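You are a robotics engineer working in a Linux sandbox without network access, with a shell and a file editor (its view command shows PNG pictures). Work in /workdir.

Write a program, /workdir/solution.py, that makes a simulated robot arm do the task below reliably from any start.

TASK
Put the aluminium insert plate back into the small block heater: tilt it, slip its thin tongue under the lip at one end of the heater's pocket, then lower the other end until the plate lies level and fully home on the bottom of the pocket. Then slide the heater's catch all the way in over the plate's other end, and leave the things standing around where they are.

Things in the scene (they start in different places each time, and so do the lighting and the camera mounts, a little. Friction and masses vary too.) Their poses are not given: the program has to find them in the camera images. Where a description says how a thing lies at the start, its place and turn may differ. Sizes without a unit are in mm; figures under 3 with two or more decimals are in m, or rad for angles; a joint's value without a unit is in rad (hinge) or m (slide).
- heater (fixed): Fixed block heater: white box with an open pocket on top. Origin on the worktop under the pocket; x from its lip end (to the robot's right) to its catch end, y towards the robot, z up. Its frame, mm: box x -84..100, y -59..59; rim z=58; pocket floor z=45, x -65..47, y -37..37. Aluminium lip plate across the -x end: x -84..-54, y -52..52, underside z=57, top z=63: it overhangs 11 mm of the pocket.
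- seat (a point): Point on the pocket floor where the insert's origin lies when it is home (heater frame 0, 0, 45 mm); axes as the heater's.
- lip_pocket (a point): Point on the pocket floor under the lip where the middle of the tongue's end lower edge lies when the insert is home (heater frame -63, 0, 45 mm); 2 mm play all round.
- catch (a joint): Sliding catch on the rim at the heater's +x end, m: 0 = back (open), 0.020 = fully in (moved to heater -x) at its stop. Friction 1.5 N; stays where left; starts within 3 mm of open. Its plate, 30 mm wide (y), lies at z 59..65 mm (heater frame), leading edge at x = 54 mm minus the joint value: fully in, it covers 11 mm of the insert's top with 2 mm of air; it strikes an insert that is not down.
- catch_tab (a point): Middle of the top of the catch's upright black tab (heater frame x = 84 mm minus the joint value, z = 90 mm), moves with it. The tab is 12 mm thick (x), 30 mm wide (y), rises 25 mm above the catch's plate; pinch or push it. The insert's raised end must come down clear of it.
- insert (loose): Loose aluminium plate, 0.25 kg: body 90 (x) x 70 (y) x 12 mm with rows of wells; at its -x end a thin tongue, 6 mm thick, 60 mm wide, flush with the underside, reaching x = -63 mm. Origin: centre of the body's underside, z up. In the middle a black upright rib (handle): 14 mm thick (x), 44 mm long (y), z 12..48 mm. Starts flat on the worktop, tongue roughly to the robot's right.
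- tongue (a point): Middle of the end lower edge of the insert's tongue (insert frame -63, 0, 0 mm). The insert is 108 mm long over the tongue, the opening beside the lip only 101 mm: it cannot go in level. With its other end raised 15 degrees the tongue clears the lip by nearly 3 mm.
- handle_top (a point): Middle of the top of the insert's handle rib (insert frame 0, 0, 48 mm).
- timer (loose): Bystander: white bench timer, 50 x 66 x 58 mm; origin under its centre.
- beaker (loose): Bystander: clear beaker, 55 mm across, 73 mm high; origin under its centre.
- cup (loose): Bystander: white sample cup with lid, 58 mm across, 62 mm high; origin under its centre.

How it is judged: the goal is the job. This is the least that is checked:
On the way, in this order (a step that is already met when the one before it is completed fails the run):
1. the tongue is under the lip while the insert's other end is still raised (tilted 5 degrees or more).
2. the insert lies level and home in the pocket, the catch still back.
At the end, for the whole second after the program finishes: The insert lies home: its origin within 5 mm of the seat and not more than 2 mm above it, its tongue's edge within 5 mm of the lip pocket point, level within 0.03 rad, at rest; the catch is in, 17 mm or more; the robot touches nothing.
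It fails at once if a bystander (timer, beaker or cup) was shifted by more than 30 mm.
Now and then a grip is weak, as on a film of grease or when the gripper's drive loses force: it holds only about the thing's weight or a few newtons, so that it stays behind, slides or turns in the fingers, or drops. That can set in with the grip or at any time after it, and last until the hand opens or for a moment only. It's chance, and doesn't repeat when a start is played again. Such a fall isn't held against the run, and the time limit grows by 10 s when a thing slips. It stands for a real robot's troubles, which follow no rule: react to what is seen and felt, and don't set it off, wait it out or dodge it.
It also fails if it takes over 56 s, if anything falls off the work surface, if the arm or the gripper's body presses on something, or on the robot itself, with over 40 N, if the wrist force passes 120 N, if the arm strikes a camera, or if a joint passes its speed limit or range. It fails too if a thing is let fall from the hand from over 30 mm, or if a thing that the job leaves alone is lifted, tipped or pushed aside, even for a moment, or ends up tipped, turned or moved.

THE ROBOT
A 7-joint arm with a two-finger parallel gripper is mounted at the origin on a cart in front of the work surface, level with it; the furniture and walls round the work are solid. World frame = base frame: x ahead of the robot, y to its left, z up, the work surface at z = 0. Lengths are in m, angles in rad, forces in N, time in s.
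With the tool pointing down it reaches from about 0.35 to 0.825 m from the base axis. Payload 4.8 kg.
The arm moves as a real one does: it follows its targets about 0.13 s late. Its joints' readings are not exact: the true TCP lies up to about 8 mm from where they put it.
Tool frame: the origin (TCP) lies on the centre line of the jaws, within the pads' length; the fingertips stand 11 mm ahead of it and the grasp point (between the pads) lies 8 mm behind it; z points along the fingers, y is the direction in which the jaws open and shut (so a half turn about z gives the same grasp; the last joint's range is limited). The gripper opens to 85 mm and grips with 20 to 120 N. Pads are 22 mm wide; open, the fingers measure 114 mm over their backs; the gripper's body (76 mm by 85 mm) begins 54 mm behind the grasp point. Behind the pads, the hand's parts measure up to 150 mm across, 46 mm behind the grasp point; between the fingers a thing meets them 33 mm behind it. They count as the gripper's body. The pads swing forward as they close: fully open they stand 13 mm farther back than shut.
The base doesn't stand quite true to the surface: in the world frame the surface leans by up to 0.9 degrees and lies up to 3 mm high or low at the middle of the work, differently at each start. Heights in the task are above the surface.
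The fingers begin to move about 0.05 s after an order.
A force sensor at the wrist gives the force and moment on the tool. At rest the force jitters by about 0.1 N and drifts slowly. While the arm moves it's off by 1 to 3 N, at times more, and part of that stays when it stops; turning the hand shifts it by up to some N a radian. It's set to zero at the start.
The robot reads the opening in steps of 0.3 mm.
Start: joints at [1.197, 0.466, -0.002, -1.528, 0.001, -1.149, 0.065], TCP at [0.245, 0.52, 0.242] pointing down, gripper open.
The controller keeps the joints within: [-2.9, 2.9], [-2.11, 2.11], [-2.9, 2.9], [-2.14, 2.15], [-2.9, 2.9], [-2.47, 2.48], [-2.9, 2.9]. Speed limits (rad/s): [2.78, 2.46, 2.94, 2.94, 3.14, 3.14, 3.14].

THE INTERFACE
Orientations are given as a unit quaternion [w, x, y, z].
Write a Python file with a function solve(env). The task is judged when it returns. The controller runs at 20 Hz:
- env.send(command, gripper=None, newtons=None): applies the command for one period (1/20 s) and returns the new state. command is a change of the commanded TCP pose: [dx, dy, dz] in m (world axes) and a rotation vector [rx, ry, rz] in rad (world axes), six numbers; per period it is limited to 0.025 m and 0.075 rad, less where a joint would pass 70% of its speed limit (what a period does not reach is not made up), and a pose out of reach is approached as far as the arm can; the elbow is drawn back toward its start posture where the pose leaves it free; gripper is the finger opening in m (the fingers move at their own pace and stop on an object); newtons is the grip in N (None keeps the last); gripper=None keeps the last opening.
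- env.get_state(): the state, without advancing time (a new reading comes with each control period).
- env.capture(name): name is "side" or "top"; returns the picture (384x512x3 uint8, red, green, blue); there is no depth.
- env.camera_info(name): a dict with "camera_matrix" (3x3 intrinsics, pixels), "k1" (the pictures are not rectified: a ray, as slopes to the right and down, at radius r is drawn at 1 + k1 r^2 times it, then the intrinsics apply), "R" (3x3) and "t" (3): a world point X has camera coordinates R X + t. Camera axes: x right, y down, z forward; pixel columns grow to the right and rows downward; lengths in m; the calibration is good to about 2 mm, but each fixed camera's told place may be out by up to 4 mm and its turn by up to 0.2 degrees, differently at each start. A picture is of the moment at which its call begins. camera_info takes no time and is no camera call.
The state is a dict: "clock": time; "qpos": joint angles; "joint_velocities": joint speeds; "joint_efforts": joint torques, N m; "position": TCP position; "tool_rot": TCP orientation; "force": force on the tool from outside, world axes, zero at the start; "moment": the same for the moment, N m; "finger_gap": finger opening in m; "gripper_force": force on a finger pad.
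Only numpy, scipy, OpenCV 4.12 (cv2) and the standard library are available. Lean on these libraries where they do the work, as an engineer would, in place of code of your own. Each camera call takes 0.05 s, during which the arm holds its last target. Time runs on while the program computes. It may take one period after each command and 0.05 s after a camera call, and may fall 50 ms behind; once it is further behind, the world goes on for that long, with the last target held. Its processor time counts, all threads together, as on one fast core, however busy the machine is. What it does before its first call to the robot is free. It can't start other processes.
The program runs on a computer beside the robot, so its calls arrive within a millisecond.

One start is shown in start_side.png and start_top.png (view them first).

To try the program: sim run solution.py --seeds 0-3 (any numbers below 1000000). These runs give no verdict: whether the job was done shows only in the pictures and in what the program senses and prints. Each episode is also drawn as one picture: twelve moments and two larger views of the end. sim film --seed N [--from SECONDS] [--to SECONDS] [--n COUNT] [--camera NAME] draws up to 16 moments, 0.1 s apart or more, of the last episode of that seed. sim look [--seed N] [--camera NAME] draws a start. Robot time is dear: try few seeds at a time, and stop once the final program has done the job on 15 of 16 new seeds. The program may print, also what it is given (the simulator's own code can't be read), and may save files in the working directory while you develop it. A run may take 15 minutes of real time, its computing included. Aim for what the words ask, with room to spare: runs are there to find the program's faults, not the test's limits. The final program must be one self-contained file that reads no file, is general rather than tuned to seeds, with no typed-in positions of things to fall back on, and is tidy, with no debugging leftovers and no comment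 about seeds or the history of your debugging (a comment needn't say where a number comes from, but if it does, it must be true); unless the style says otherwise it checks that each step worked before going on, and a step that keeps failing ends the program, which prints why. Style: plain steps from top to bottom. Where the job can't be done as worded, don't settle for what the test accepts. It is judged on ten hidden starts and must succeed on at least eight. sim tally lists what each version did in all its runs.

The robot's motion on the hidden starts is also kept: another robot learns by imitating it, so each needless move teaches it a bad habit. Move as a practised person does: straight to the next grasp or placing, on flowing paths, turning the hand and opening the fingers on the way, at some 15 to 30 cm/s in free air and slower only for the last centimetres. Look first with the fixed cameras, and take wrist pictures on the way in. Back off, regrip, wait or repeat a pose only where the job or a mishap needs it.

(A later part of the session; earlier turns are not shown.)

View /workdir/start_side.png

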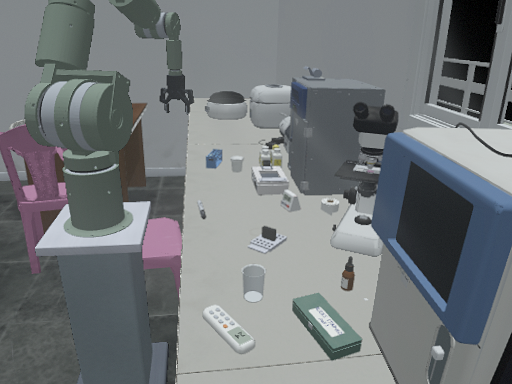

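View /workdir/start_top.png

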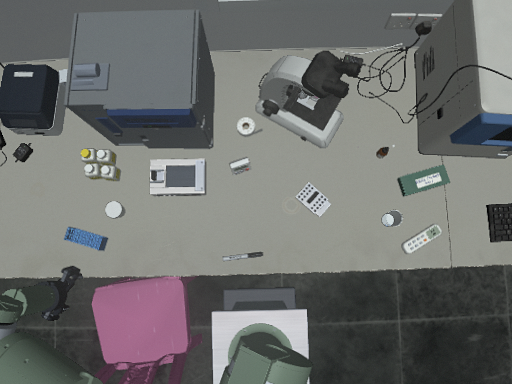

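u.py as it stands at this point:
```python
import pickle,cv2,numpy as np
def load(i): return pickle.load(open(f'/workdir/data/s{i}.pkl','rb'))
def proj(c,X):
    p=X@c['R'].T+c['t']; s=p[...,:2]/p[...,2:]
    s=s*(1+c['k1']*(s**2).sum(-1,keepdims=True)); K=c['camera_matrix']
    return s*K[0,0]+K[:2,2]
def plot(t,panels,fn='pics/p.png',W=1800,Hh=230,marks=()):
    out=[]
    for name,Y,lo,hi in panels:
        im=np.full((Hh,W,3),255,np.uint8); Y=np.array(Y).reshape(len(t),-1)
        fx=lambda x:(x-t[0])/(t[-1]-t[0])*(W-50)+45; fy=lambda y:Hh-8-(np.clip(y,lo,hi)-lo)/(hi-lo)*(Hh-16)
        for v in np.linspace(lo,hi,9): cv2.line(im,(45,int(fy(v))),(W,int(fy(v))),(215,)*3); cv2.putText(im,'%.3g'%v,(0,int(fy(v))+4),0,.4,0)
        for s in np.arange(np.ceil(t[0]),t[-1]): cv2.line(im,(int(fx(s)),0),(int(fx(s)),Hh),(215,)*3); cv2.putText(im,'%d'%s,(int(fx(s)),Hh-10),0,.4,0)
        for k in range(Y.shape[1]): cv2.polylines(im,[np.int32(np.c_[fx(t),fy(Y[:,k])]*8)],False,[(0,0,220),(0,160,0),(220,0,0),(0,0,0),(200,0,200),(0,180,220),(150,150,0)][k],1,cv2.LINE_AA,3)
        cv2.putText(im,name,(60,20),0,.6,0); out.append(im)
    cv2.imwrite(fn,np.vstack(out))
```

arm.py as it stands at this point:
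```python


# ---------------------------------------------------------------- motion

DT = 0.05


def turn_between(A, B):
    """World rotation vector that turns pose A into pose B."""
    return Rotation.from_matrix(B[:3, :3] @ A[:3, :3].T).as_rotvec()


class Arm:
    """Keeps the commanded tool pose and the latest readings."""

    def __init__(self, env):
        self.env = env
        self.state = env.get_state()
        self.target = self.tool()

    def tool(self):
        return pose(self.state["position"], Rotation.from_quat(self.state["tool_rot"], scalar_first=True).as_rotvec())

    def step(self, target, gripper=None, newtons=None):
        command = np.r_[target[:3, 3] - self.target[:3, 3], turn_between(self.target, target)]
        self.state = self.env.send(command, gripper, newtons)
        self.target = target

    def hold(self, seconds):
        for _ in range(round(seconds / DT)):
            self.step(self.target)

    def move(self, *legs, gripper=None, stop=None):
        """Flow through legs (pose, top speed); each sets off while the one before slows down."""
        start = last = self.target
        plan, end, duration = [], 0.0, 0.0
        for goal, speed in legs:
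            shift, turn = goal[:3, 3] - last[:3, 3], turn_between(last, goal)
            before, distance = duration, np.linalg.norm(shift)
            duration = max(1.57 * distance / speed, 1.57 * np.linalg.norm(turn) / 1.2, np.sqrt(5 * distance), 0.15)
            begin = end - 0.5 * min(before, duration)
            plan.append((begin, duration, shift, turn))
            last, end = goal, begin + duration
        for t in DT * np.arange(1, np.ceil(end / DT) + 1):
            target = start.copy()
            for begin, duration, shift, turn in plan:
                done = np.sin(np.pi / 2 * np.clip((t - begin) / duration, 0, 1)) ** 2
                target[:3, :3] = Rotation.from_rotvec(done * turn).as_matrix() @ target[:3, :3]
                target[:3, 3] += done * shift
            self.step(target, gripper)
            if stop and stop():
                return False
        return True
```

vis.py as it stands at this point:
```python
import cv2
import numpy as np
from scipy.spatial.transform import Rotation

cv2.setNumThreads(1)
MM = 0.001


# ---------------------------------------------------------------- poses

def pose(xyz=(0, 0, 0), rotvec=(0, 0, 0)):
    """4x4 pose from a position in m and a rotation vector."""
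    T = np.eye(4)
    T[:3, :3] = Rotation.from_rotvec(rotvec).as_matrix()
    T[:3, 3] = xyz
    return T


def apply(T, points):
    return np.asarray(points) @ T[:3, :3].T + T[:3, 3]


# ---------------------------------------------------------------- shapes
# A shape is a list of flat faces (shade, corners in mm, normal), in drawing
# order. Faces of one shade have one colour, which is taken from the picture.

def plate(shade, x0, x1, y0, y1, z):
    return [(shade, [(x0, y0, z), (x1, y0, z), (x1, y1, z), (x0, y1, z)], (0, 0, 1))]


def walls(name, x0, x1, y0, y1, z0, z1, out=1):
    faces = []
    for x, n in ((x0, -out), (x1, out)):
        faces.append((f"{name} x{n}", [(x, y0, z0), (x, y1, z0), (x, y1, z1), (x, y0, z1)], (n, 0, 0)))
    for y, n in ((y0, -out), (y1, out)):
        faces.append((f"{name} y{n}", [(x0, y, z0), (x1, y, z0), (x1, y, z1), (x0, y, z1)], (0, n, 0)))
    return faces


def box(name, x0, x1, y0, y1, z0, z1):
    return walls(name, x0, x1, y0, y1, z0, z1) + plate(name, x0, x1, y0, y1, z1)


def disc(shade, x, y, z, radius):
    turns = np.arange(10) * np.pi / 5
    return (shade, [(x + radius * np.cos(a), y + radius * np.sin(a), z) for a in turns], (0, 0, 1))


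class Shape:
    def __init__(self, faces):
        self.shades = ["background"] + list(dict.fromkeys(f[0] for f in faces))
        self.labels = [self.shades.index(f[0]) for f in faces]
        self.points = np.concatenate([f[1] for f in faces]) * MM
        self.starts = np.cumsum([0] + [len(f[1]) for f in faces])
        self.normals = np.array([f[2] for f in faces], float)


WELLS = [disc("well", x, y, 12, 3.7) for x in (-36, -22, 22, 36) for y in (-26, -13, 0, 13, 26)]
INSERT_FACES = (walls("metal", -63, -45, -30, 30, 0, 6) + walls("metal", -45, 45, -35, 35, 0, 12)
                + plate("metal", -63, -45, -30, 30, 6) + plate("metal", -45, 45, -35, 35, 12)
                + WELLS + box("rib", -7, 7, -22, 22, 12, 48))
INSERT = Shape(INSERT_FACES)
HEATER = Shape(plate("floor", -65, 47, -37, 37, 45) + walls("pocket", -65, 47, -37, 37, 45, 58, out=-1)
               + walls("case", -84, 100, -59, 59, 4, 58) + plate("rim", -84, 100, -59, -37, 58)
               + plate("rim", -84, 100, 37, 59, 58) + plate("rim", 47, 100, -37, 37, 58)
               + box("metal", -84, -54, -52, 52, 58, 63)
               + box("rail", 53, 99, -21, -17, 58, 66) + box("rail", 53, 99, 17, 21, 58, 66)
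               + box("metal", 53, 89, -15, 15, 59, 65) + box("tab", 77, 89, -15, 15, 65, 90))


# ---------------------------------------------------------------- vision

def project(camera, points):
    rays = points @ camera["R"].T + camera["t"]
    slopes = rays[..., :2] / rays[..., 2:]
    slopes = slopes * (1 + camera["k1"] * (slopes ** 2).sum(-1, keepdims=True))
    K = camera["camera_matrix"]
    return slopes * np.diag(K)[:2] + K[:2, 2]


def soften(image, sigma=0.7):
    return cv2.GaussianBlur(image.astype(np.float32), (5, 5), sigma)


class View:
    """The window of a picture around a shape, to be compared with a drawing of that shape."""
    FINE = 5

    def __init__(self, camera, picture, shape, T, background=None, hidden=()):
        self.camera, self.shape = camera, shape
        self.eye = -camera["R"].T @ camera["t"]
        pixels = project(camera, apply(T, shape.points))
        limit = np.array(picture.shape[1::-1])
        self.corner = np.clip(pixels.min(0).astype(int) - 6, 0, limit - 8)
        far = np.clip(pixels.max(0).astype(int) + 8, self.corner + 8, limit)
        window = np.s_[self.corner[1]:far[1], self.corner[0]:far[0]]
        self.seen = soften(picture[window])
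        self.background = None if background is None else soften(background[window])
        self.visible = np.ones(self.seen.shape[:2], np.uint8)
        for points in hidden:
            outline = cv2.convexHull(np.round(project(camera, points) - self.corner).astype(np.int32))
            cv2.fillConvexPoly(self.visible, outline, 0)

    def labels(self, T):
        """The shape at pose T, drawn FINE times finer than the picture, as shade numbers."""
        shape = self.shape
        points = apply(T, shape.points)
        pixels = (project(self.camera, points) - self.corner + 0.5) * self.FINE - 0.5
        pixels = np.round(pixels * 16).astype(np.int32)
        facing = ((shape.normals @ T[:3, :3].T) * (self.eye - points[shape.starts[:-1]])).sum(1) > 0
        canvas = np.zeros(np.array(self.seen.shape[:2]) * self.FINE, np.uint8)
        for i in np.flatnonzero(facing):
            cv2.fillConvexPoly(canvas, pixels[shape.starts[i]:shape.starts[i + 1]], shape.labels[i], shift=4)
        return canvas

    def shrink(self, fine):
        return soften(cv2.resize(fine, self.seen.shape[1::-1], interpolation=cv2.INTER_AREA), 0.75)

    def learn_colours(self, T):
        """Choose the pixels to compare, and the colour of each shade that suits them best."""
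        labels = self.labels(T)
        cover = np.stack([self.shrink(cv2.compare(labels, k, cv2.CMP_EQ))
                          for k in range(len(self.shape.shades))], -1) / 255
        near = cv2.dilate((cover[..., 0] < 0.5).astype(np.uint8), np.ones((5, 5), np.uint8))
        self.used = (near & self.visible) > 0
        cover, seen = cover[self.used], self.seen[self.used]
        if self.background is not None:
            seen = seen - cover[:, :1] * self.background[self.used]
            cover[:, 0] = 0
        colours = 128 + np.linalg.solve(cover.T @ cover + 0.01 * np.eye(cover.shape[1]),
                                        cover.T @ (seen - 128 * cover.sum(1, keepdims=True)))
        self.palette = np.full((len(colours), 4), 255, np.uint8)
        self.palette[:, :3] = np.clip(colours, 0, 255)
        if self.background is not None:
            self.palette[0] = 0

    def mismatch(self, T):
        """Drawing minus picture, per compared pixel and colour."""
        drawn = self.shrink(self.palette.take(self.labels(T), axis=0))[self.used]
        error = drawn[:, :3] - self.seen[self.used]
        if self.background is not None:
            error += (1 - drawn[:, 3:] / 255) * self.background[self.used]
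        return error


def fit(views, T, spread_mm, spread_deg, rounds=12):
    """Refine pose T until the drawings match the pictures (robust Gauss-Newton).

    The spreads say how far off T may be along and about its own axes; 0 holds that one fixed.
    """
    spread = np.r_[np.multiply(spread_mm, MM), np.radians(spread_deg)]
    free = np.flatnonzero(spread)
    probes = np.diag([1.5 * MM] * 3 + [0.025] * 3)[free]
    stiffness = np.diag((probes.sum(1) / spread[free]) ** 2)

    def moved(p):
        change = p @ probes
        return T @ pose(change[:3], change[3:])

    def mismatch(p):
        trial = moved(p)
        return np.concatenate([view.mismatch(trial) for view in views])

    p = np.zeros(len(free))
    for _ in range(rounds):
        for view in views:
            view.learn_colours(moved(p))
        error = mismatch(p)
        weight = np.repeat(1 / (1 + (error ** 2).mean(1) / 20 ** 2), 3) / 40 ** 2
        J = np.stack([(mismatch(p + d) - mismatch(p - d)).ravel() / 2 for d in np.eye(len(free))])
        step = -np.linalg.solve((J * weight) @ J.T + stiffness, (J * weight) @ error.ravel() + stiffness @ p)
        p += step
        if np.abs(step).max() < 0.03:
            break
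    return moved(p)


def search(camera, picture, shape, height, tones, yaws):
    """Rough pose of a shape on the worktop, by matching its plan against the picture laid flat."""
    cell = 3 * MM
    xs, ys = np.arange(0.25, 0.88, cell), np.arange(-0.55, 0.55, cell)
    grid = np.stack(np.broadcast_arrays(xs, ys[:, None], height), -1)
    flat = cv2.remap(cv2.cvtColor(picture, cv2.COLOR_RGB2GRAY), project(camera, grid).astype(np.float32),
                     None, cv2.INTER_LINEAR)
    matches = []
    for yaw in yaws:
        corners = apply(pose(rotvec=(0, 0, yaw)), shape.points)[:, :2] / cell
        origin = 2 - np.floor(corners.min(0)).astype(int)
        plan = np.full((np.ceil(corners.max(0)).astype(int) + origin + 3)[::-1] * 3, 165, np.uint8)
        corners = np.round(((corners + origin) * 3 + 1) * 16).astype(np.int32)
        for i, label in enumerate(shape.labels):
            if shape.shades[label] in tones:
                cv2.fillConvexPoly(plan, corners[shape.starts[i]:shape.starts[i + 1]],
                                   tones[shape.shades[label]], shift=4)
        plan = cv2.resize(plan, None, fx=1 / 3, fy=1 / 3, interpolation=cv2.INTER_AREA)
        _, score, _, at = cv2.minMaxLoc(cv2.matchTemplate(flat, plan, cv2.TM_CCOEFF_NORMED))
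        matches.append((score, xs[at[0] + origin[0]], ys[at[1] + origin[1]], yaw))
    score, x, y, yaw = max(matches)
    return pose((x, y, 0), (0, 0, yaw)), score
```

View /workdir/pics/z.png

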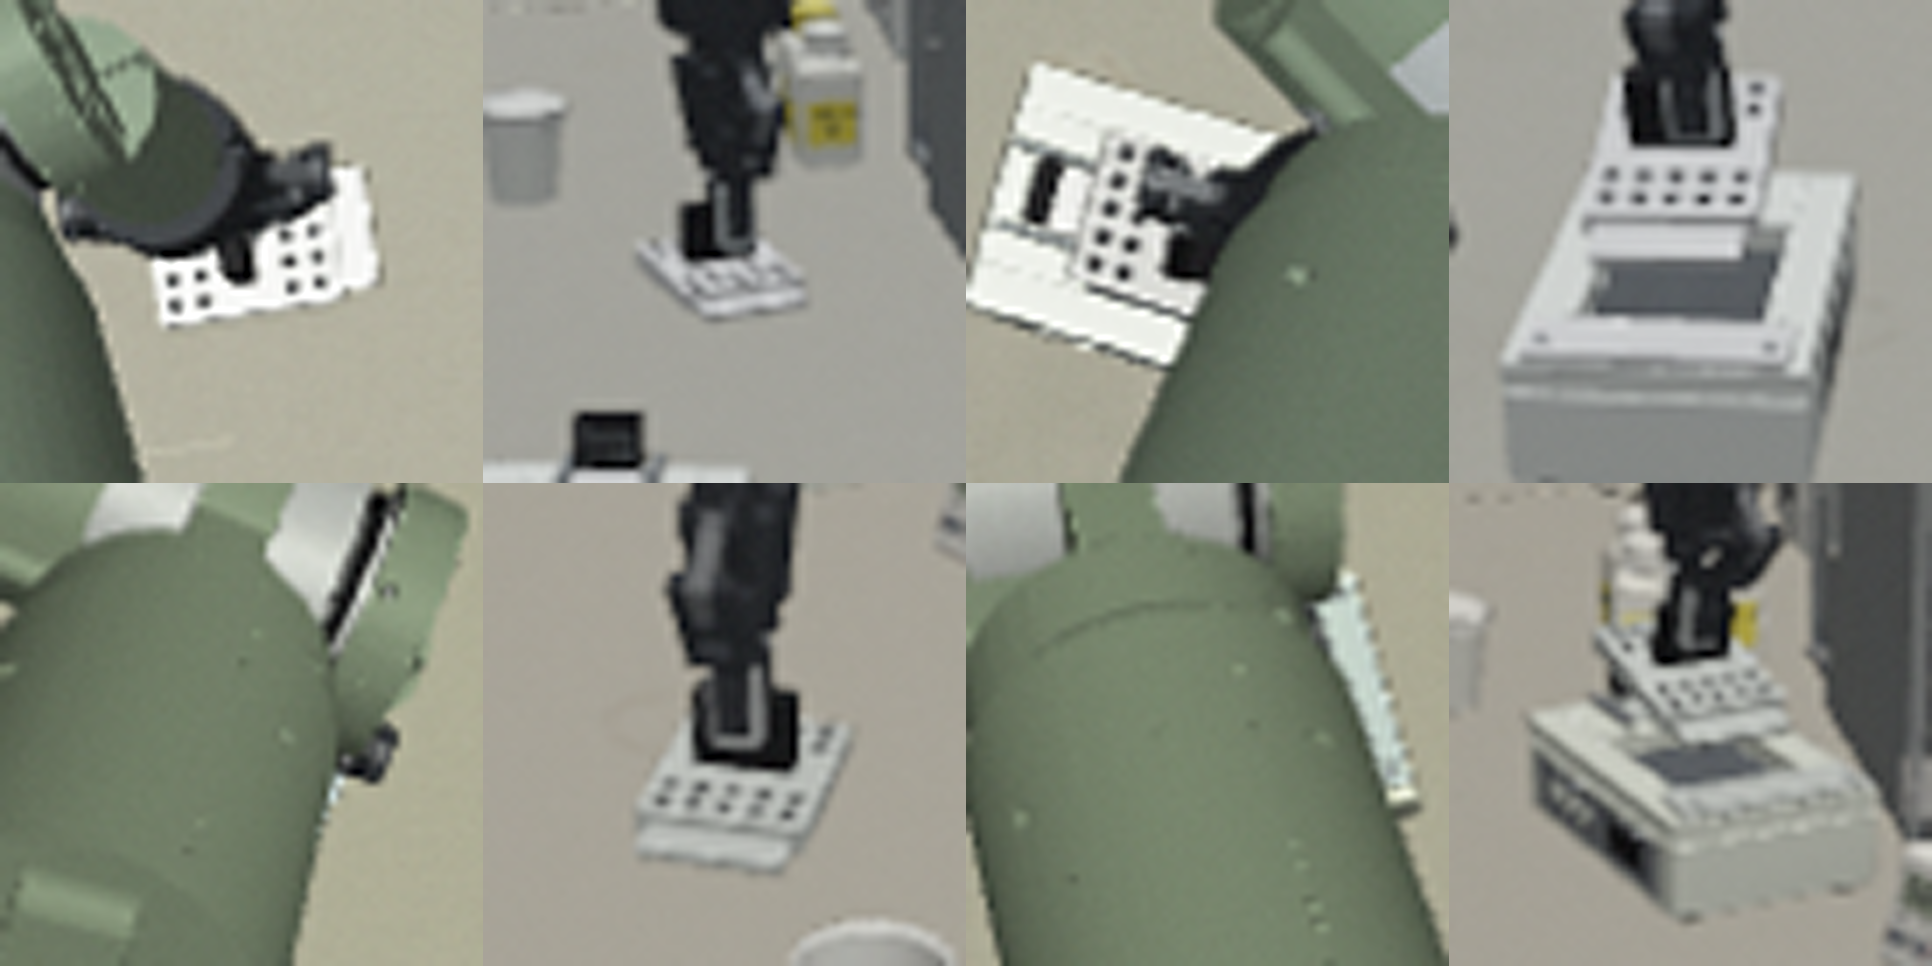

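```bash
cd /workdir; cat > solution.py <<'E'
"""Put the insert plate into the block heater, tongue first, and slide the catch in.

The top camera finds the heater and the insert. The side camera lines the held
insert up with the pocket. Touch finds the pocket's floor and end wall, and the
catch's stop. Poses are 4x4 matrices in m; points on the parts are in mm.
"""
import itertools

import cv2
import numpy as np
from scipy.spatial.transform import Rotation

cv2.setNumThreads(1)
inv = np.linalg.inv

MM = 0.001
DT = 0.05                 # control period, s
TRIES = 4

# Heater frame, mm.
FLOOR_Z = 45
RIM_Z = 58
LIP_X = -54
HOME_X = -63              # the tongue's end when the insert is home
ENTRY_X = -42             # the tongue's end on its way down past the lip
HOVER_Z = 80              # the tongue's height while it is lined up
TAB_BACK_X = 83           # middle of the tab, catch back
TAB_FACE_IN_X = 70        # the tab's outer face, catch fully in

# Insert frame, mm.
TONGUE = np.array([-63, 0, 0])
GRASP_Z = 35              # the TCP's height on the rib
PADS_Z = 38               # middle of the pads' contact with the rib

TILT = 15                 # degrees
GRIP_N = 60
WIDE = 0.052              # finger opening on the way to the rib, m
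NARROW = 0.036            # finger opening to let go and to straddle the tab, m


class Mishap(Exception):
    """A step did not work."""


# ---------------------------------------------------------------- poses

def pose(xyz=(0, 0, 0), rotvec=(0, 0, 0)):
    T = np.eye(4)
    T[:3, :3] = Rotation.from_rotvec(rotvec).as_matrix()
    T[:3, 3] = xyz
    return T


def shift(x=0, y=0, z=0):
    """A translation given in mm."""
    return pose((x * MM, y * MM, z * MM))


def apply(T, points):
    return np.asarray(points) @ T[:3, :3].T + T[:3, 3]


def turn_between(A, B):
    """World rotation vector that turns pose A into pose B."""
    return Rotation.from_matrix(B[:3, :3] @ A[:3, :3].T).as_rotvec()


def angles(T):
    """Roll, pitch and yaw in degrees."""
    return Rotation.from_matrix(T[:3, :3]).as_euler("xyz", degrees=True)


def tilted(tongue, degrees):
    """Pose of the insert with its tongue's end at a point (mm) and its other end raised."""
    return pose(np.multiply(tongue, MM), (0, -np.radians(degrees), 0)) @ shift(*-TONGUE)


def corners(T, xs, ys, zs):
    """World corners of a box given in mm in frame T."""
    return apply(T, np.array(list(itertools.product(xs, ys, zs))) * MM)


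def ease(fraction):
    return np.sin(np.pi / 2 * np.clip(fraction, 0, 1)) ** 2


# The tool in a part's frame: pointing down, jaws along the part's x.
DOWN = pose(rotvec=np.pi * np.array([1, -1, 0]) / np.sqrt(2))
GRASP = shift(z=GRASP_Z) @ DOWN


E
python3 - <<'E'
t=open('vis.py').read()
t=t[t.index('# ---------------------------------------------------------------- shapes'):]
t=t.replace('''INSERT_FACES = (walls("metal", -63, -45, -30, 30, 0, 6) + walls("metal", -45, 45, -35, 35, 0, 12)
                + plate("metal", -63, -45, -30, 30, 6) + plate("metal", -45, 45, -35, 35, 12)
                + WELLS + box("rib", -7, 7, -22, 22, 12, 48))
INSERT = Shape(INSERT_FACES)''','''INSERT = Shape(walls("metal", -63, -45, -30, 30, 0, 6) + walls("metal", -45, 45, -35, 35, 0, 12)
               + plate("metal", -63, -45, -30, 30, 6) + plate("metal", -45, 45, -35, 35, 12)
               + WELLS + box("rib", -7, 7, -22, 22, 12, 48))''')
t=t.replace("background=None, hidden=()):","background=None, mask=None):")
a=t.index("        self.visible = np.ones"); b=t.index("    def labels")
t=t[:a]+"        self.mask = True if mask is None else mask[window]\n\n"+t[b:]
t=t.replace("self.used = (near & self.visible) > 0","self.used = (near > 0) & self.mask")
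t=t.replace('''self.eye = -camera["R"].T @ camera["t"]''','''self.eye = eye(camera)''')
t=t.replace('''def soften''','''def eye(camera):
    return -camera["R"].T @ camera["t"]


def silhouette(camera, points):
    """Which pixels the convex hull of some world points covers."""
    outline = cv2.convexHull(np.round(project(camera, points)).astype(np.int32))
    return cv2.fillConvexPoly(np.zeros((384, 512), np.uint8), outline, 1) > 0


def soften''')
t=t.replace('''

# ---------------------------------------------------------------- vision''','''INSERT_TONES = {"metal": 215, "well": 70, "rib": 90}
HEATER_TONES = {"floor": 70, "rim": 240, "metal": 220, "tab": 50}


# ---------------------------------------------------------------- vision''')
open('solution.py','a').write(t)
E
cat >> solution.py <<'E'


class Scene:
    """What the cameras know: the heater's pose, and where they last saw the insert lie."""

    def __init__(self, env):
        self.env = env
        self.top, self.side = env.camera_info("top"), env.camera_info("side")
        above, beside = env.capture("top"), env.capture("side")

        heater, score = search(self.top, above, HEATER, 55 * MM, HEATER_TONES, np.radians(np.arange(34, 147, 8)))
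        if score < 0.6:
            raise Mishap("the heater is not in the top picture")
        self.heater = fit([View(self.top, above, HEATER, heater)], heater, (10, 10, 0), (0, 0, 10))

        insert, score = search(self.top, above, INSERT, 12 * MM, INSERT_TONES, np.radians(np.arange(12, 169, 6)))
        if score < 0.45:
            raise Mishap("the insert is not in the top picture")
        self.insert = fit([View(self.top, above, INSERT, insert)], insert, (10, 10, 0), (0, 0, 10))

        # Move the side camera's told place so that both cameras agree on the pocket.
        seen = fit([View(self.side, beside, HEATER, self.heater)], self.heater, (4, 4, 4), (0, 0, 0))
        rim = silhouette(self.side, corners(self.heater, (-70, 95), (-52, 52), [RIM_Z, 66]))
        seen = fit([View(self.side, beside, HEATER, seen, mask=rim)], seen, (0, 3, 3), (0, 0, 0))
        error, ray = (seen - self.heater)[:3, 3], self.side_ray()
        self.side = dict(self.side, t=self.side["t"] + self.side["R"] @ (error - ray * (ray @ error)))

        # The same pictures without the insert are the backgrounds for later looks.
        outline = corners(self.insert, (-75, 57), (-47, 47), (-10, 60))
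        self.empty_top, self.empty_side = (
            cv2.inpaint(picture, silhouette(camera, outline).astype(np.uint8), 2, cv2.INPAINT_NS)
            for camera, picture in ((self.top, above), (self.side, beside)))

    def side_ray(self):
        """Direction from the side camera to the pocket, along which that camera cannot measure."""
        ray = apply(self.heater, (0, 0, RIM_Z * MM)) - eye(self.side)
        return ray / np.linalg.norm(ray)

    def insert_in_hand(self, expected):
        """Pose of the held insert, which may have slid down or rolled between the pads."""
        fingers = silhouette(self.side, corners(expected, (-20, 20), (-22, 22), (26, 120)))
        view = View(self.side, self.env.capture("side"), INSERT, expected, self.empty_side, ~fingers, margin=12)
        guesses = [expected @ shift(0, y, z) for y in (-6, 0, 6) for z in range(-24, 13, 6)]
        return fit([view], max(guesses, key=view.gain), (0, 10, 10), (10, 0, 0))

    def is_home(self, insert):
        relative = inv(self.heater) @ insert
        x, y, z = relative[:3, 3] / MM
        return np.hypot(x, y) < 5 and z < FLOOR_Z + 3.5 and np.abs(angles(relative)).max() < 4

    def insert_in_pocket(self):
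        """Pose of the insert just let go in the pocket, seen past the open fingers."""
        home = self.heater @ shift(z=FLOOR_Z)
        fingers = silhouette(self.side, corners(home, (-28, 28), (-20, 20), (22, 120)))
        view = View(self.side, self.env.capture("side"), INSERT_TOP, home, self.empty_side, ~fingers)
        guesses = [self.heater @ tilted((HOME_X, 0, FLOOR_Z), degrees) for degrees in (0, 7, 11)]
        return max(guesses, key=view.gain)

    def find_insert_again(self):
        """Find the insert after a mishap: turned any way, on the worktop or on the heater."""
        above, beside = self.env.capture("top"), self.env.capture("side")
        raise Mishap("the insert is lost")


# ---------------------------------------------------------------- motion

class Arm:
    """Keeps the commanded tool pose and the latest readings."""

    def __init__(self, env):
        self.env = env
        self.target = self.tool()
        self.holding = False
        self.tare()

    @property
    def state(self):
        return self.env.get_state()

    def tool(self):
        state = self.state
        return pose(state["position"], Rotation.from_quat(state["tool_rot"], scalar_first=True).as_rotvec())

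    def tare(self):
        self.zero = self.state

    def felt(self, frame, quantity="force"):
        """Force or moment since the last tare, in the axes of a frame."""
        return (self.state[quantity] - self.zero[quantity]) @ frame[:3, :3]

    def step(self, target, gripper=None):
        command = np.r_[target[:3, 3] - self.target[:3, 3], turn_between(self.target, target)]
        self.env.send(command, gripper, GRIP_N)
        self.target = target
        if self.holding and self.state["finger_gap"] < 0.009:
            self.holding = False
            raise Mishap("the insert slipped out of the fingers")

    def hold(self, seconds, gripper=None):
        for _ in range(round(seconds / DT)):
            self.step(self.target, gripper)

    def move(self, *legs, gripper=None, until=None):
        """Flow through legs (pose, top speed), each setting off while the one before slows down.

        Returns whether `until` ended the move early.
        """
        start = last = self.target
        plan, end, duration = [], 0.0, 0.0
        for goal, speed in legs:
            travel, turn = goal[:3, 3] - last[:3, 3], turn_between(last, goal)
            before, distance = duration, np.linalg.norm(travel)
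            duration = max(np.pi / 2 * distance / speed, np.sqrt(4 * distance),
                           1.3 * np.linalg.norm(turn), np.sqrt(np.linalg.norm(turn)), 2 * DT)
            begin = end - 0.5 * min(before, duration)
            plan.append((begin, duration, travel, turn))
            last, end = goal, begin + duration
        for t in DT * np.arange(1, np.ceil(end / DT) + 1):
            target = start.copy()
            for begin, duration, travel, turn in plan:
                done = ease((t - begin) / duration)
                target[:3, :3] = Rotation.from_rotvec(done * turn).as_matrix() @ target[:3, :3]
                target[:3, 3] += done * travel
            self.step(target, gripper)
            if until and until():
                self.step(pose(np.clip(self.tool() - self.target, -0.014, 0.014)[:3, 3]) @ self.target)
                return True
        return False

    def pressed_up(self, newtons):
        return self.felt(np.eye(4))[2] > newtons


# ---------------------------------------------------------------- the steps

class Job:
    def __init__(self, env):
        self.arm = Arm(env)
        self.scene = Scene(env)
        self.heater = self.scene.heater      # as the arm's readings place it; corrected by sight and touch
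        self.grasp = GRASP                   # the tool in the insert's frame

    def tool_for(self, tongue, degrees=TILT):
        return self.heater @ tilted(tongue, degrees) @ self.grasp

    def tongue(self, tool=None):
        """The held insert's tongue in the heater's frame, mm."""
        tool = self.arm.tool() if tool is None else tool
        return apply(inv(self.heater) @ tool @ inv(self.grasp), TONGUE * MM) / MM

    def give_way(self):
        """A small step (mm) that eases any firm contact between the insert and the heater."""
        force = self.arm.felt(self.heater)
        return np.clip(0.015 * (force - np.clip(force, -4, 4)), -0.3, 0.3)

    def grip_insert(self):
        arm = self.arm
        self.grasp = GRASP
        grip = self.heater @ inv(self.scene.heater) @ self.scene.insert @ GRASP
        above = grip @ shift(z=-min(90, np.linalg.norm((arm.target - grip)[:3, 3]) / MM))
        arm.tare()
        if arm.move((above, 0.38), (grip, 0.18), gripper=WIDE, until=lambda: arm.pressed_up(10)):
            arm.move((arm.target @ shift(z=-8), 0.1))
            if np.linalg.norm((arm.target - grip)[:3, 3]) > 16 * MM:
                raise Mishap("the fingers met something on the way to the rib")
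        arm.hold(0.4, gripper=0)
        if not 0.011 < arm.state["finger_gap"] < 0.017:
            arm.hold(0.3)
        if not 0.011 < arm.state["finger_gap"] < 0.017:
            raise Mishap("the fingers did not close on the rib")
        arm.holding = True

    def carry_to_pocket(self):
        """Lift the insert and bring it, tilting on the way, to just above the pocket."""
        arm = self.arm
        x, _, z = self.tongue()
        height = 115 if x > 0 else 95        # from the catch's end it has to pass over the tab
        lifted = shift(z=max(height - z, 35)) @ arm.target
        arm.tare()
        if arm.move((lifted, 0.25), (self.tool_for((ENTRY_X, 0, height)), 0.33),
                    (self.tool_for((ENTRY_X, 0, HOVER_Z)), 0.15), until=lambda: arm.pressed_up(10)):
            raise Mishap("the insert met something on the way to the pocket")

    def line_up(self):
        """Measure the held insert against the pocket; set it straight if it has turned in the fingers."""
        arm, scene = self.arm, self.scene
        for _ in range(3):
            arm.hold(0.1)
            expected = arm.tool() @ inv(self.grasp)
            seen = scene.insert_in_hand(expected)
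            change = inv(expected) @ seen
            roll, drop = angles(change)[0], change[2, 3] / MM
            turned = abs(roll) > 3
            slip = shift(z=drop + 3 if drop < -10 else 0)
            if turned:
                slip = shift(z=PADS_Z) @ pose(rotvec=(np.radians(roll), 0, 0)) @ shift(z=-PADS_Z) @ slip
            self.grasp = inv(slip) @ self.grasp
            error, ray = (seen - expected @ slip)[:3, 3], scene.side_ray()
            self.heater = pose(ray * (ray @ error) - error) @ scene.heater
            if not turned:
                return
            arm.move((self.tool_for((ENTRY_X, 0, HOVER_Z)), 0.1))
        raise Mishap("the insert keeps turning in the fingers")

    def touch_down(self):
        """Lower the tongue along the pocket's centre line until it touches; returns where."""
        arm = self.arm
        goal = self.tongue(arm.target)
        x = min(goal[0], ENTRY_X) if goal[2] < RIM_Z - 6 else ENTRY_X
        arm.tare()
        while goal[2] > FLOOR_Z - 22:
            goal[:2] += np.clip((x, 0) - goal[:2], -1.5, 1.5)
            speed = np.interp(goal[2], (RIM_Z - 1, RIM_Z + 10), (12, 50))
            _, y, z = self.tongue()
            if RIM_Z - 5 < z < RIM_Z + 5 and abs(y) > 1:
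                speed = 5
            goal[2] -= speed * DT
            arm.step(self.tool_for(goal))
            if arm.felt(self.heater)[2] > 3.5:
                return self.tongue()
        raise Mishap("the tongue did not find the pocket's floor")

    def lower_tongue(self):
        """Bring the tongue to the floor; if a corner of the body lands on the rim, step off it."""
        arm = self.arm
        for _ in range(TRIES):
            touch = self.touch_down()
            if touch[2] < FLOOR_Z + 4:
                self.heater = self.heater @ shift(z=touch[2] - FLOOR_Z)
                return
            lever = (arm.tool() @ shift(z=-SENSOR_BACK))[:3, 3] - apply(self.heater, touch * MM)
            moment = arm.felt(self.heater, "moment") + np.cross(lever @ self.heater[:3, :3], arm.felt(self.heater))
            if touch[2] > RIM_Z:             # on the lip
                self.heater = self.heater @ shift(x=6)
            else:
                self.heater = self.heater @ shift(y=touch[1] - 2.5 * np.sign(moment[0]))
            arm.move((self.tool_for((ENTRY_X, 0, touch[2] + 5)), 0.03))
            arm.hold(0.2)
        raise Mishap("the insert keeps landing on the rim")

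    def slide_under_lip(self):
        """Slide the tongue along just above the floor until it meets the end wall."""
        arm = self.arm
        goal = self.tongue(arm.target)
        goal[2] = FLOOR_Z + 1.5
        while goal[0] > HOME_X - 16:
            goal[0] -= np.interp(goal[0], (HOME_X + 5, HOME_X + 14), (13, 35)) * DT
            goal[1:] += self.give_way()[1:]
            arm.step(self.tool_for(goal))
            force, x = arm.felt(self.heater), self.tongue()[0]
            if force[0] > min(4 + 0.8 * np.hypot(*force[1:]), 25):
                if x > HOME_X + 12:
                    raise Mishap("the tongue stuck before it was under the lip")
                self.heater = self.heater @ shift(x=x + 1 - HOME_X)
                return
        raise Mishap("the tongue did not find the end of the pocket")

    def lay_level(self):
        """Swing the raised end down about the tongue, and settle the plate on the floor."""
        arm = self.arm
        goal = self.tongue(arm.target)
        goal[0] = HOME_X
        for fraction in np.linspace(0, 1, 24)[1:]:
            goal += self.give_way()
            arm.step(self.tool_for(goal, TILT * (1 - ease(fraction))))
            if np.linalg.norm(arm.felt(self.heater)) > 50:
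                raise Mishap("the insert jammed on its way down")
        while arm.felt(self.heater)[2] < 3 and goal[2] > FLOOR_Z - 4:
            goal[2] -= 10 * DT
            arm.step(self.tool_for(goal, 0))
        if self.tongue()[2] > FLOOR_Z + 4:
            raise Mishap("the insert rests above the floor")

    def let_go(self):
        self.arm.holding = False
        self.arm.hold(0.2, gripper=NARROW)
        self.scene.insert = self.scene.insert_in_pocket()
        if not self.scene.is_home(self.scene.insert):
            raise Mishap("the insert does not lie level in the pocket")

    def recover(self):
        """Set the insert down if it is still held, get out of the top camera's way and look again."""
        raise SystemExit

    def push_catch(self):
        """Straddle the tab and push it to its stop with the outer finger, then leave upwards."""
        arm = self.arm

        def at(x, z):
            return self.heater @ shift(x, 0, z) @ DOWN

        clear, low, half_gap = 118, 86, NARROW / MM / 2
        rise = max(clear - (inv(self.heater) @ arm.target)[2, 3] / MM, 0)
        arm.tare()
        if arm.move((shift(z=rise) @ arm.target, 0.25), (at(TAB_BACK_X, clear), 0.3), (at(TAB_BACK_X - 2, low), 0.12),
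                    gripper=NARROW, until=lambda: arm.pressed_up(10)):
            arm.move((shift(z=6) @ arm.target, 0.1))
        x, _, low = (inv(self.heater) @ arm.target)[:3, 3] / MM
        stop = TAB_FACE_IN_X - half_gap
        arm.tare()
        while arm.felt(self.heater)[0] < 6 and x > stop - 8:
            x -= np.interp(x, (stop + 1, stop + 12), (12, 60)) * DT
            arm.step(at(x, low))
        stopped = arm.felt(self.heater)[0] > 4
        short = (inv(self.heater) @ arm.tool())[0, 3] / MM - stop
        arm.move((at(x + 8, low + 2), 0.1), (at(x + 8, clear + 20), 0.25))
        if not stopped:
            raise Mishap("the catch's stop was not felt")
        if short > 3:
            raise Mishap(f"the catch stuck {short:.0f} mm short")


def solve(env):
    try:
        job = Job(env)
        job.grip_insert()
        job.carry_to_pocket()
        job.line_up()
        job.lower_tongue()
        job.slide_under_lip()
        job.lay_level()
        job.let_go()
        job.push_catch()
        print("Done: the insert is home and the catch is in.")
    except Mishap as mishap:
        print(f"Stopped: {mishap}.")
E
python3 - <<'E'
t=open('solution.py').read()
t=t.replace("background=None, mask=None):","background=None, mask=None, margin=7):").replace("astype(int) - 6,","astype(int) - margin,").replace("astype(int) + 8,","astype(int) + margin,")
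t=t.replace('''        return error


''','''        return error

    def gain(self, T):
        """How much better the shape at pose T explains the picture than the background alone."""
        self.learn_colours(T)
        return np.abs(self.background - self.seen)[self.used].sum() - np.abs(self.mismatch(T)).sum()


''')
t=t.replace('''HEATER = Shape''','''INSERT_TOP = Shape(plate("metal", -45, 45, -35, 35, 12) + WELLS + box("rib", -7, 7, -22, 22, 12, 48))
HEATER = Shape''')
t=t.replace("GRIP_N = 60\n","GRIP_N = 60\nSENSOR_BACK = 190         # from the TCP back to the force sensor, mm\n")
open('solution.py','w').write(t)
E
cat > devtail.py <<'E'

import pickle
np.set_printoptions(precision=1,suppress=True,linewidth=200)
_solve=solve
class Spy:
    def __init__(s,env): s.e=env; s.log=[]; s.pics=[]; s.phase=''; s.job=None; s.n=0; s.fault=None
    def get_state(s): return s.e.get_state()
    def camera_info(s,n): return s.e.camera_info(n)
    def capture(s,n):
        st=s.e.get_state(); p=s.e.capture(n); s.pics.append((s.phase,n,p,st)); return p
    def send(s,c,g=None,n=None):
        s.n+=1
        if s.fault: g,n=s.fault(s,g,n)
        st=s.e.send(c,g,n); s.log.append((s.phase,np.array(c),st,s.job.heater.copy(),s.job.grasp.copy(),s.job.arm.zero,s.job.arm.target.copy())); return st
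def solve(env):
    spy=Spy(env)
    def wrap(name):
        f=getattr(Job,name); f=getattr(f,'orig',f)
        def g(self,*a,**k):
            if spy.job is None and 'make_fault' in globals(): spy.fault=make_fault(self)
            spy.job=self; spy.phase=name; spy.n=0; i=len(spy.log)
            try: return f(self,*a,**k)
            finally:
                F=[np.linalg.norm(l[2]['force']-l[5]['force']) for l in spy.log[i:]] or [0]
                print('%-16s t=%.1f'%(name,env.get_state()['clock']),'tongue',self.tongue(),'dH',(inv(self.scene.heater)@self.heater)[:3,3]*1e3,'Fmax %.0f'%max(F),'grip %.0f'%min([l[2]['gripper_force'] for l in spy.log[i:]] or [0]))
        g.orig=f; setattr(Job,name,g)
    for n in 'grip_insert carry_to_pocket line_up touch_down slide_under_lip lay_level let_go recover push_catch'.split(): wrap(n)
    try: _solve(spy)
    finally:
        j=spy.job; sc=j.scene; spy.phase='after'; spy.fault=None; j.arm.holding=False
        y=j.arm.target[1,3]
        j.arm.move((shift(z=60)@j.arm.target,.3),(pose((.42-j.arm.target[0,3],(.35 if y<0.05 else -.2)-y,.08))@j.arm.target,.4),gripper=.05); j.arm.hold(.2)
        im=spy.capture('top'); spy.capture('side')
        key='%d_%d'%tuple(np.round(sc.heater[:2,3]*1e3))
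        d={k:v for k,v in vars(sc).items() if k!='env'}
        pickle.dump(dict(log=spy.log,pics=spy.pics,scene=d,side0=env.camera_info('side')),open(f'/workdir/data/r{key}.pkl','wb'))
        home=sc.heater@shift(z=45)
        T=fit([View(sc.top,im,INSERT_TOP,home)],home,(5,5,0),(0,0,5)); r=inv(sc.heater)@T
        tab=Shape(plate('m',36,70,-15,15,65)+box('tab',58,70,-15,15,65,90))
        C=fit([View(sc.top,im,tab,sc.heater)],sc.heater,(10,2,0),(0,0,0))
        print('END',key,'insert',r[:2,3]*1e3,'yaw %.1f'%angles(r)[2],'catch %.1f'%(20-(inv(sc.heater)@C)[0,3]*1e3),'ray',sc.side_ray()@sc.heater[:3,:3]*10)
E
cat > pl.py <<'E'
import sys
from u import *
from solution import *
D=pickle.load(open(f'data/r{sys.argv[1]}.pkl','rb')); L=[l for l in D['log'] if l[0] not in(('after',) if len(sys.argv)>2 else ('grip_insert','carry_to_pocket','after'))]
t=np.array([l[2]['clock'] for l in L]); H=L[-1][3]
def tool(s): return pose(s['position'],Rotation.from_quat(s['tool_rot'],scalar_first=True).as_rotvec())
tg=lambda T,l:apply(inv(H)@T@inv(l[4]),TONGUE*MM)/MM
p=np.array([tg(tool(l[2]),l) for l in L]); c=np.array([tg(l[6],l) for l in L])
plot(t,[('x',np.c_[c[:,0],p[:,0]],-70,-38),('y',np.c_[c[:,1],p[:,1]],-4,4),('z',np.c_[c[:,2],p[:,2]],40,64),('F',[(l[2]['force']-l[5]['force'])@H[:3,:3] for l in L],-20,20),('gap,gf',[(l[2]['finger_gap']*1e3,l[2]['gripper_force']) for l in L],0,80)],Hh=200,W=1400)
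E
cat solution.py devtail.py > dev.py; sim run dev.py --seeds 0-3
```

```text
seed 0: ran (14.07 s, 0.23 s of it while the program computed)
  peaks (forces smoothed over 0.04 s; joint_speed as a share of its limit): {'wrist_N': 55.66, 'joint_speed': 0.31}
  printed:
    grip_insert      t=2.8 tongue [431.7 -28.1  -0.5] dH [0. 0. 0.] Fmax 9 grip 0
    carry_to_pocket  t=5.7 tongue [-42.   -4.8  91.5] dH [0. 0. 0.] Fmax 6 grip 59
    line_up          t=5.8 tongue [-39.2   5.9  80.1] dH [-1.  -3.4 -3.4] Fmax 5 grip 59
    touch_down       t=7.8 tongue [-41.5  -0.3  44.1] dH [-1.  -3.4 -3.4] Fmax 13 grip 59
    slide_under_lip  t=9.1 tongue [-64.    3.2  45.8] dH [ 0.5 -3.4 -4.3] Fmax 31 grip 59
    lay_level        t=10.1 tongue [-61.7  -1.8  52.6] dH [ 0.5 -3.4 -4.3] Fmax 56 grip 58
    Stopped: the insert jammed on its way down.
    END 432_-172 insert [ 2.4 -3.5] yaw -0.4 catch 20.9 ray [ 8.9  1.6 -4.2]
seed 1: ran (15.12 s, 0.27 s of it while the program computed)
  peaks (forces smoothed over 0.04 s; joint_speed as a share of its limit): {'wrist_N': 48.33, 'joint_speed': 0.3}
  printed:
    grip_insert      t=4.3 tongue [-390.4  219.5    0.4] dH [0. 0. 0.] Fmax 10 grip 0
    carry_to_pocket  t=6.7 tongue [-42.1  -0.6  88.3] dH [0. 0. 0.] Fmax 5 grip 61
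    line_up          t=6.8 tongue [-41.   -3.8  85.1] dH [-0.6  1.7 -3.5] Fmax 4 grip 61
    touch_down       t=8.7 tongue [-41.6  -0.5  45.3] dH [-0.6  1.7 -3.5] Fmax 10 grip 61
    slide_under_lip  t=10.5 tongue [-64.    2.5  47.9] dH [-4.5  1.7 -3.1] Fmax 21 grip 61
    lay_level        t=11.5 tongue [-61.7  -1.5  53.4] dH [-4.5  1.7 -3.1] Fmax 55 grip 59
    Stopped: the insert jammed on its way down.
    END 599_193 insert [-0.8  1.9] yaw -1.0 catch 16.6 ray [ 8.4 -4.1 -3.5]
seed 2: ran (18.32 s, 0.27 s of it while the program computed)
  peaks (forces smoothed over 0.04 s; joint_speed as a share of its limit): {'wrist_N': 17.51, 'joint_speed': 0.38}
  printed:
    grip_insert      t=3.5 tongue [518.9  44.   -0.2] dH [0. 0. 0.] Fmax 5 grip 0
    carry_to_pocket  t=6.7 tongue [-44.1  -4.1  94.3] dH [0. 0. 0.] Fmax 4 grip 60
    line_up          t=6.9 tongue [-37.5   0.3  84.1] dH [-3.4  0.9 -5.8] Fmax 3 grip 60
    touch_down       t=8.9 tongue [-41.6  -0.2  43.4] dH [-3.4  0.9 -5.8] Fmax 7 grip 60
    slide_under_lip  t=10.0 tongue [-64.    0.5  48.3] dH [-0.6  0.9 -7.4] Fmax 21 grip 60
    lay_level        t=11.3 tongue [-62.7  -1.   49. ] dH [-0.6  0.9 -7.4] Fmax 13 grip 60
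    let_go           t=11.5 tongue [-64.1  -3.2  48.8] dH [-0.6  0.9 -7.4] Fmax 13 grip 0
    push_catch       t=14.1 tongue [-5.1 -0.3 93.1] dH [-0.6  0.9 -7.4] Fmax 18 grip 0
    Done: the insert is home and the catch is in.
    END 391_-291 insert [ 0.2 -2.4] yaw -0.2 catch 19.5 ray [ 8.6  1.6 -4.8]
seed 3: ran (17.47 s, 0.22 s of it while the program computed)
  peaks (forces smoothed over 0.04 s; joint_speed as a share of its limit): {'wrist_N': 101.74, 'joint_speed': 0.3}
  printed:
    grip_insert      t=4.2 tongue [-366.7  106.3    0.1] dH [0. 0. 0.] Fmax 5 grip 0
    carry_to_pocket  t=6.2 tongue [-42.   -0.5  87.4] dH [0. 0. 0.] Fmax 4 grip 59
    line_up          t=6.4 tongue [-42.   -0.5  79. ] dH [ 0.3 -1.2  1.4] Fmax 2 grip 59
    touch_down       t=8.2 tongue [-41.1  -0.2  44.7] dH [ 0.3 -1.2  1.4] Fmax 4 grip 59
    slide_under_lip  t=9.4 tongue [-64.   -0.4  48. ] dH [ 1.4 -1.2  1.1] Fmax 14 grip 59
    lay_level        t=11.2 tongue [-63.7   0.8  45.2] dH [ 1.4 -1.2  1.1] Fmax 111 grip 58
    let_go           t=11.5 tongue [-62.4   0.2  42.6] dH [ 1.4 -1.2  1.1] Fmax 114 grip 0
    push_catch       t=13.9 tongue [-9.1  4.6 88.7] dH [ 1.4 -1.2  1.1] Fmax 28 grip 0
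    Done: the insert is home and the catch is in.
    END 517_152 insert [-1.5  0.8] yaw 0.6 catch 21.8 ray [ 9.2 -1.9 -3.4]
seed 0 drawn, picture: /workdir/pics/film_19_0.png
seed 1 drawn, picture: /workdir/pics/film_19_1.png
seed 2 drawn, picture: /workdir/pics/film_19_2.png
seed 3 drawn, picture: /workdir/pics/film_19_3.png
4 run
```

```bash
cd /workdir; python3 pl.py 517_152; mv pics/p.png pics/p2.png; python3 pl.py 432_-172
```

View /workdir/pics/p.png

View /workdir/pics/p2.png

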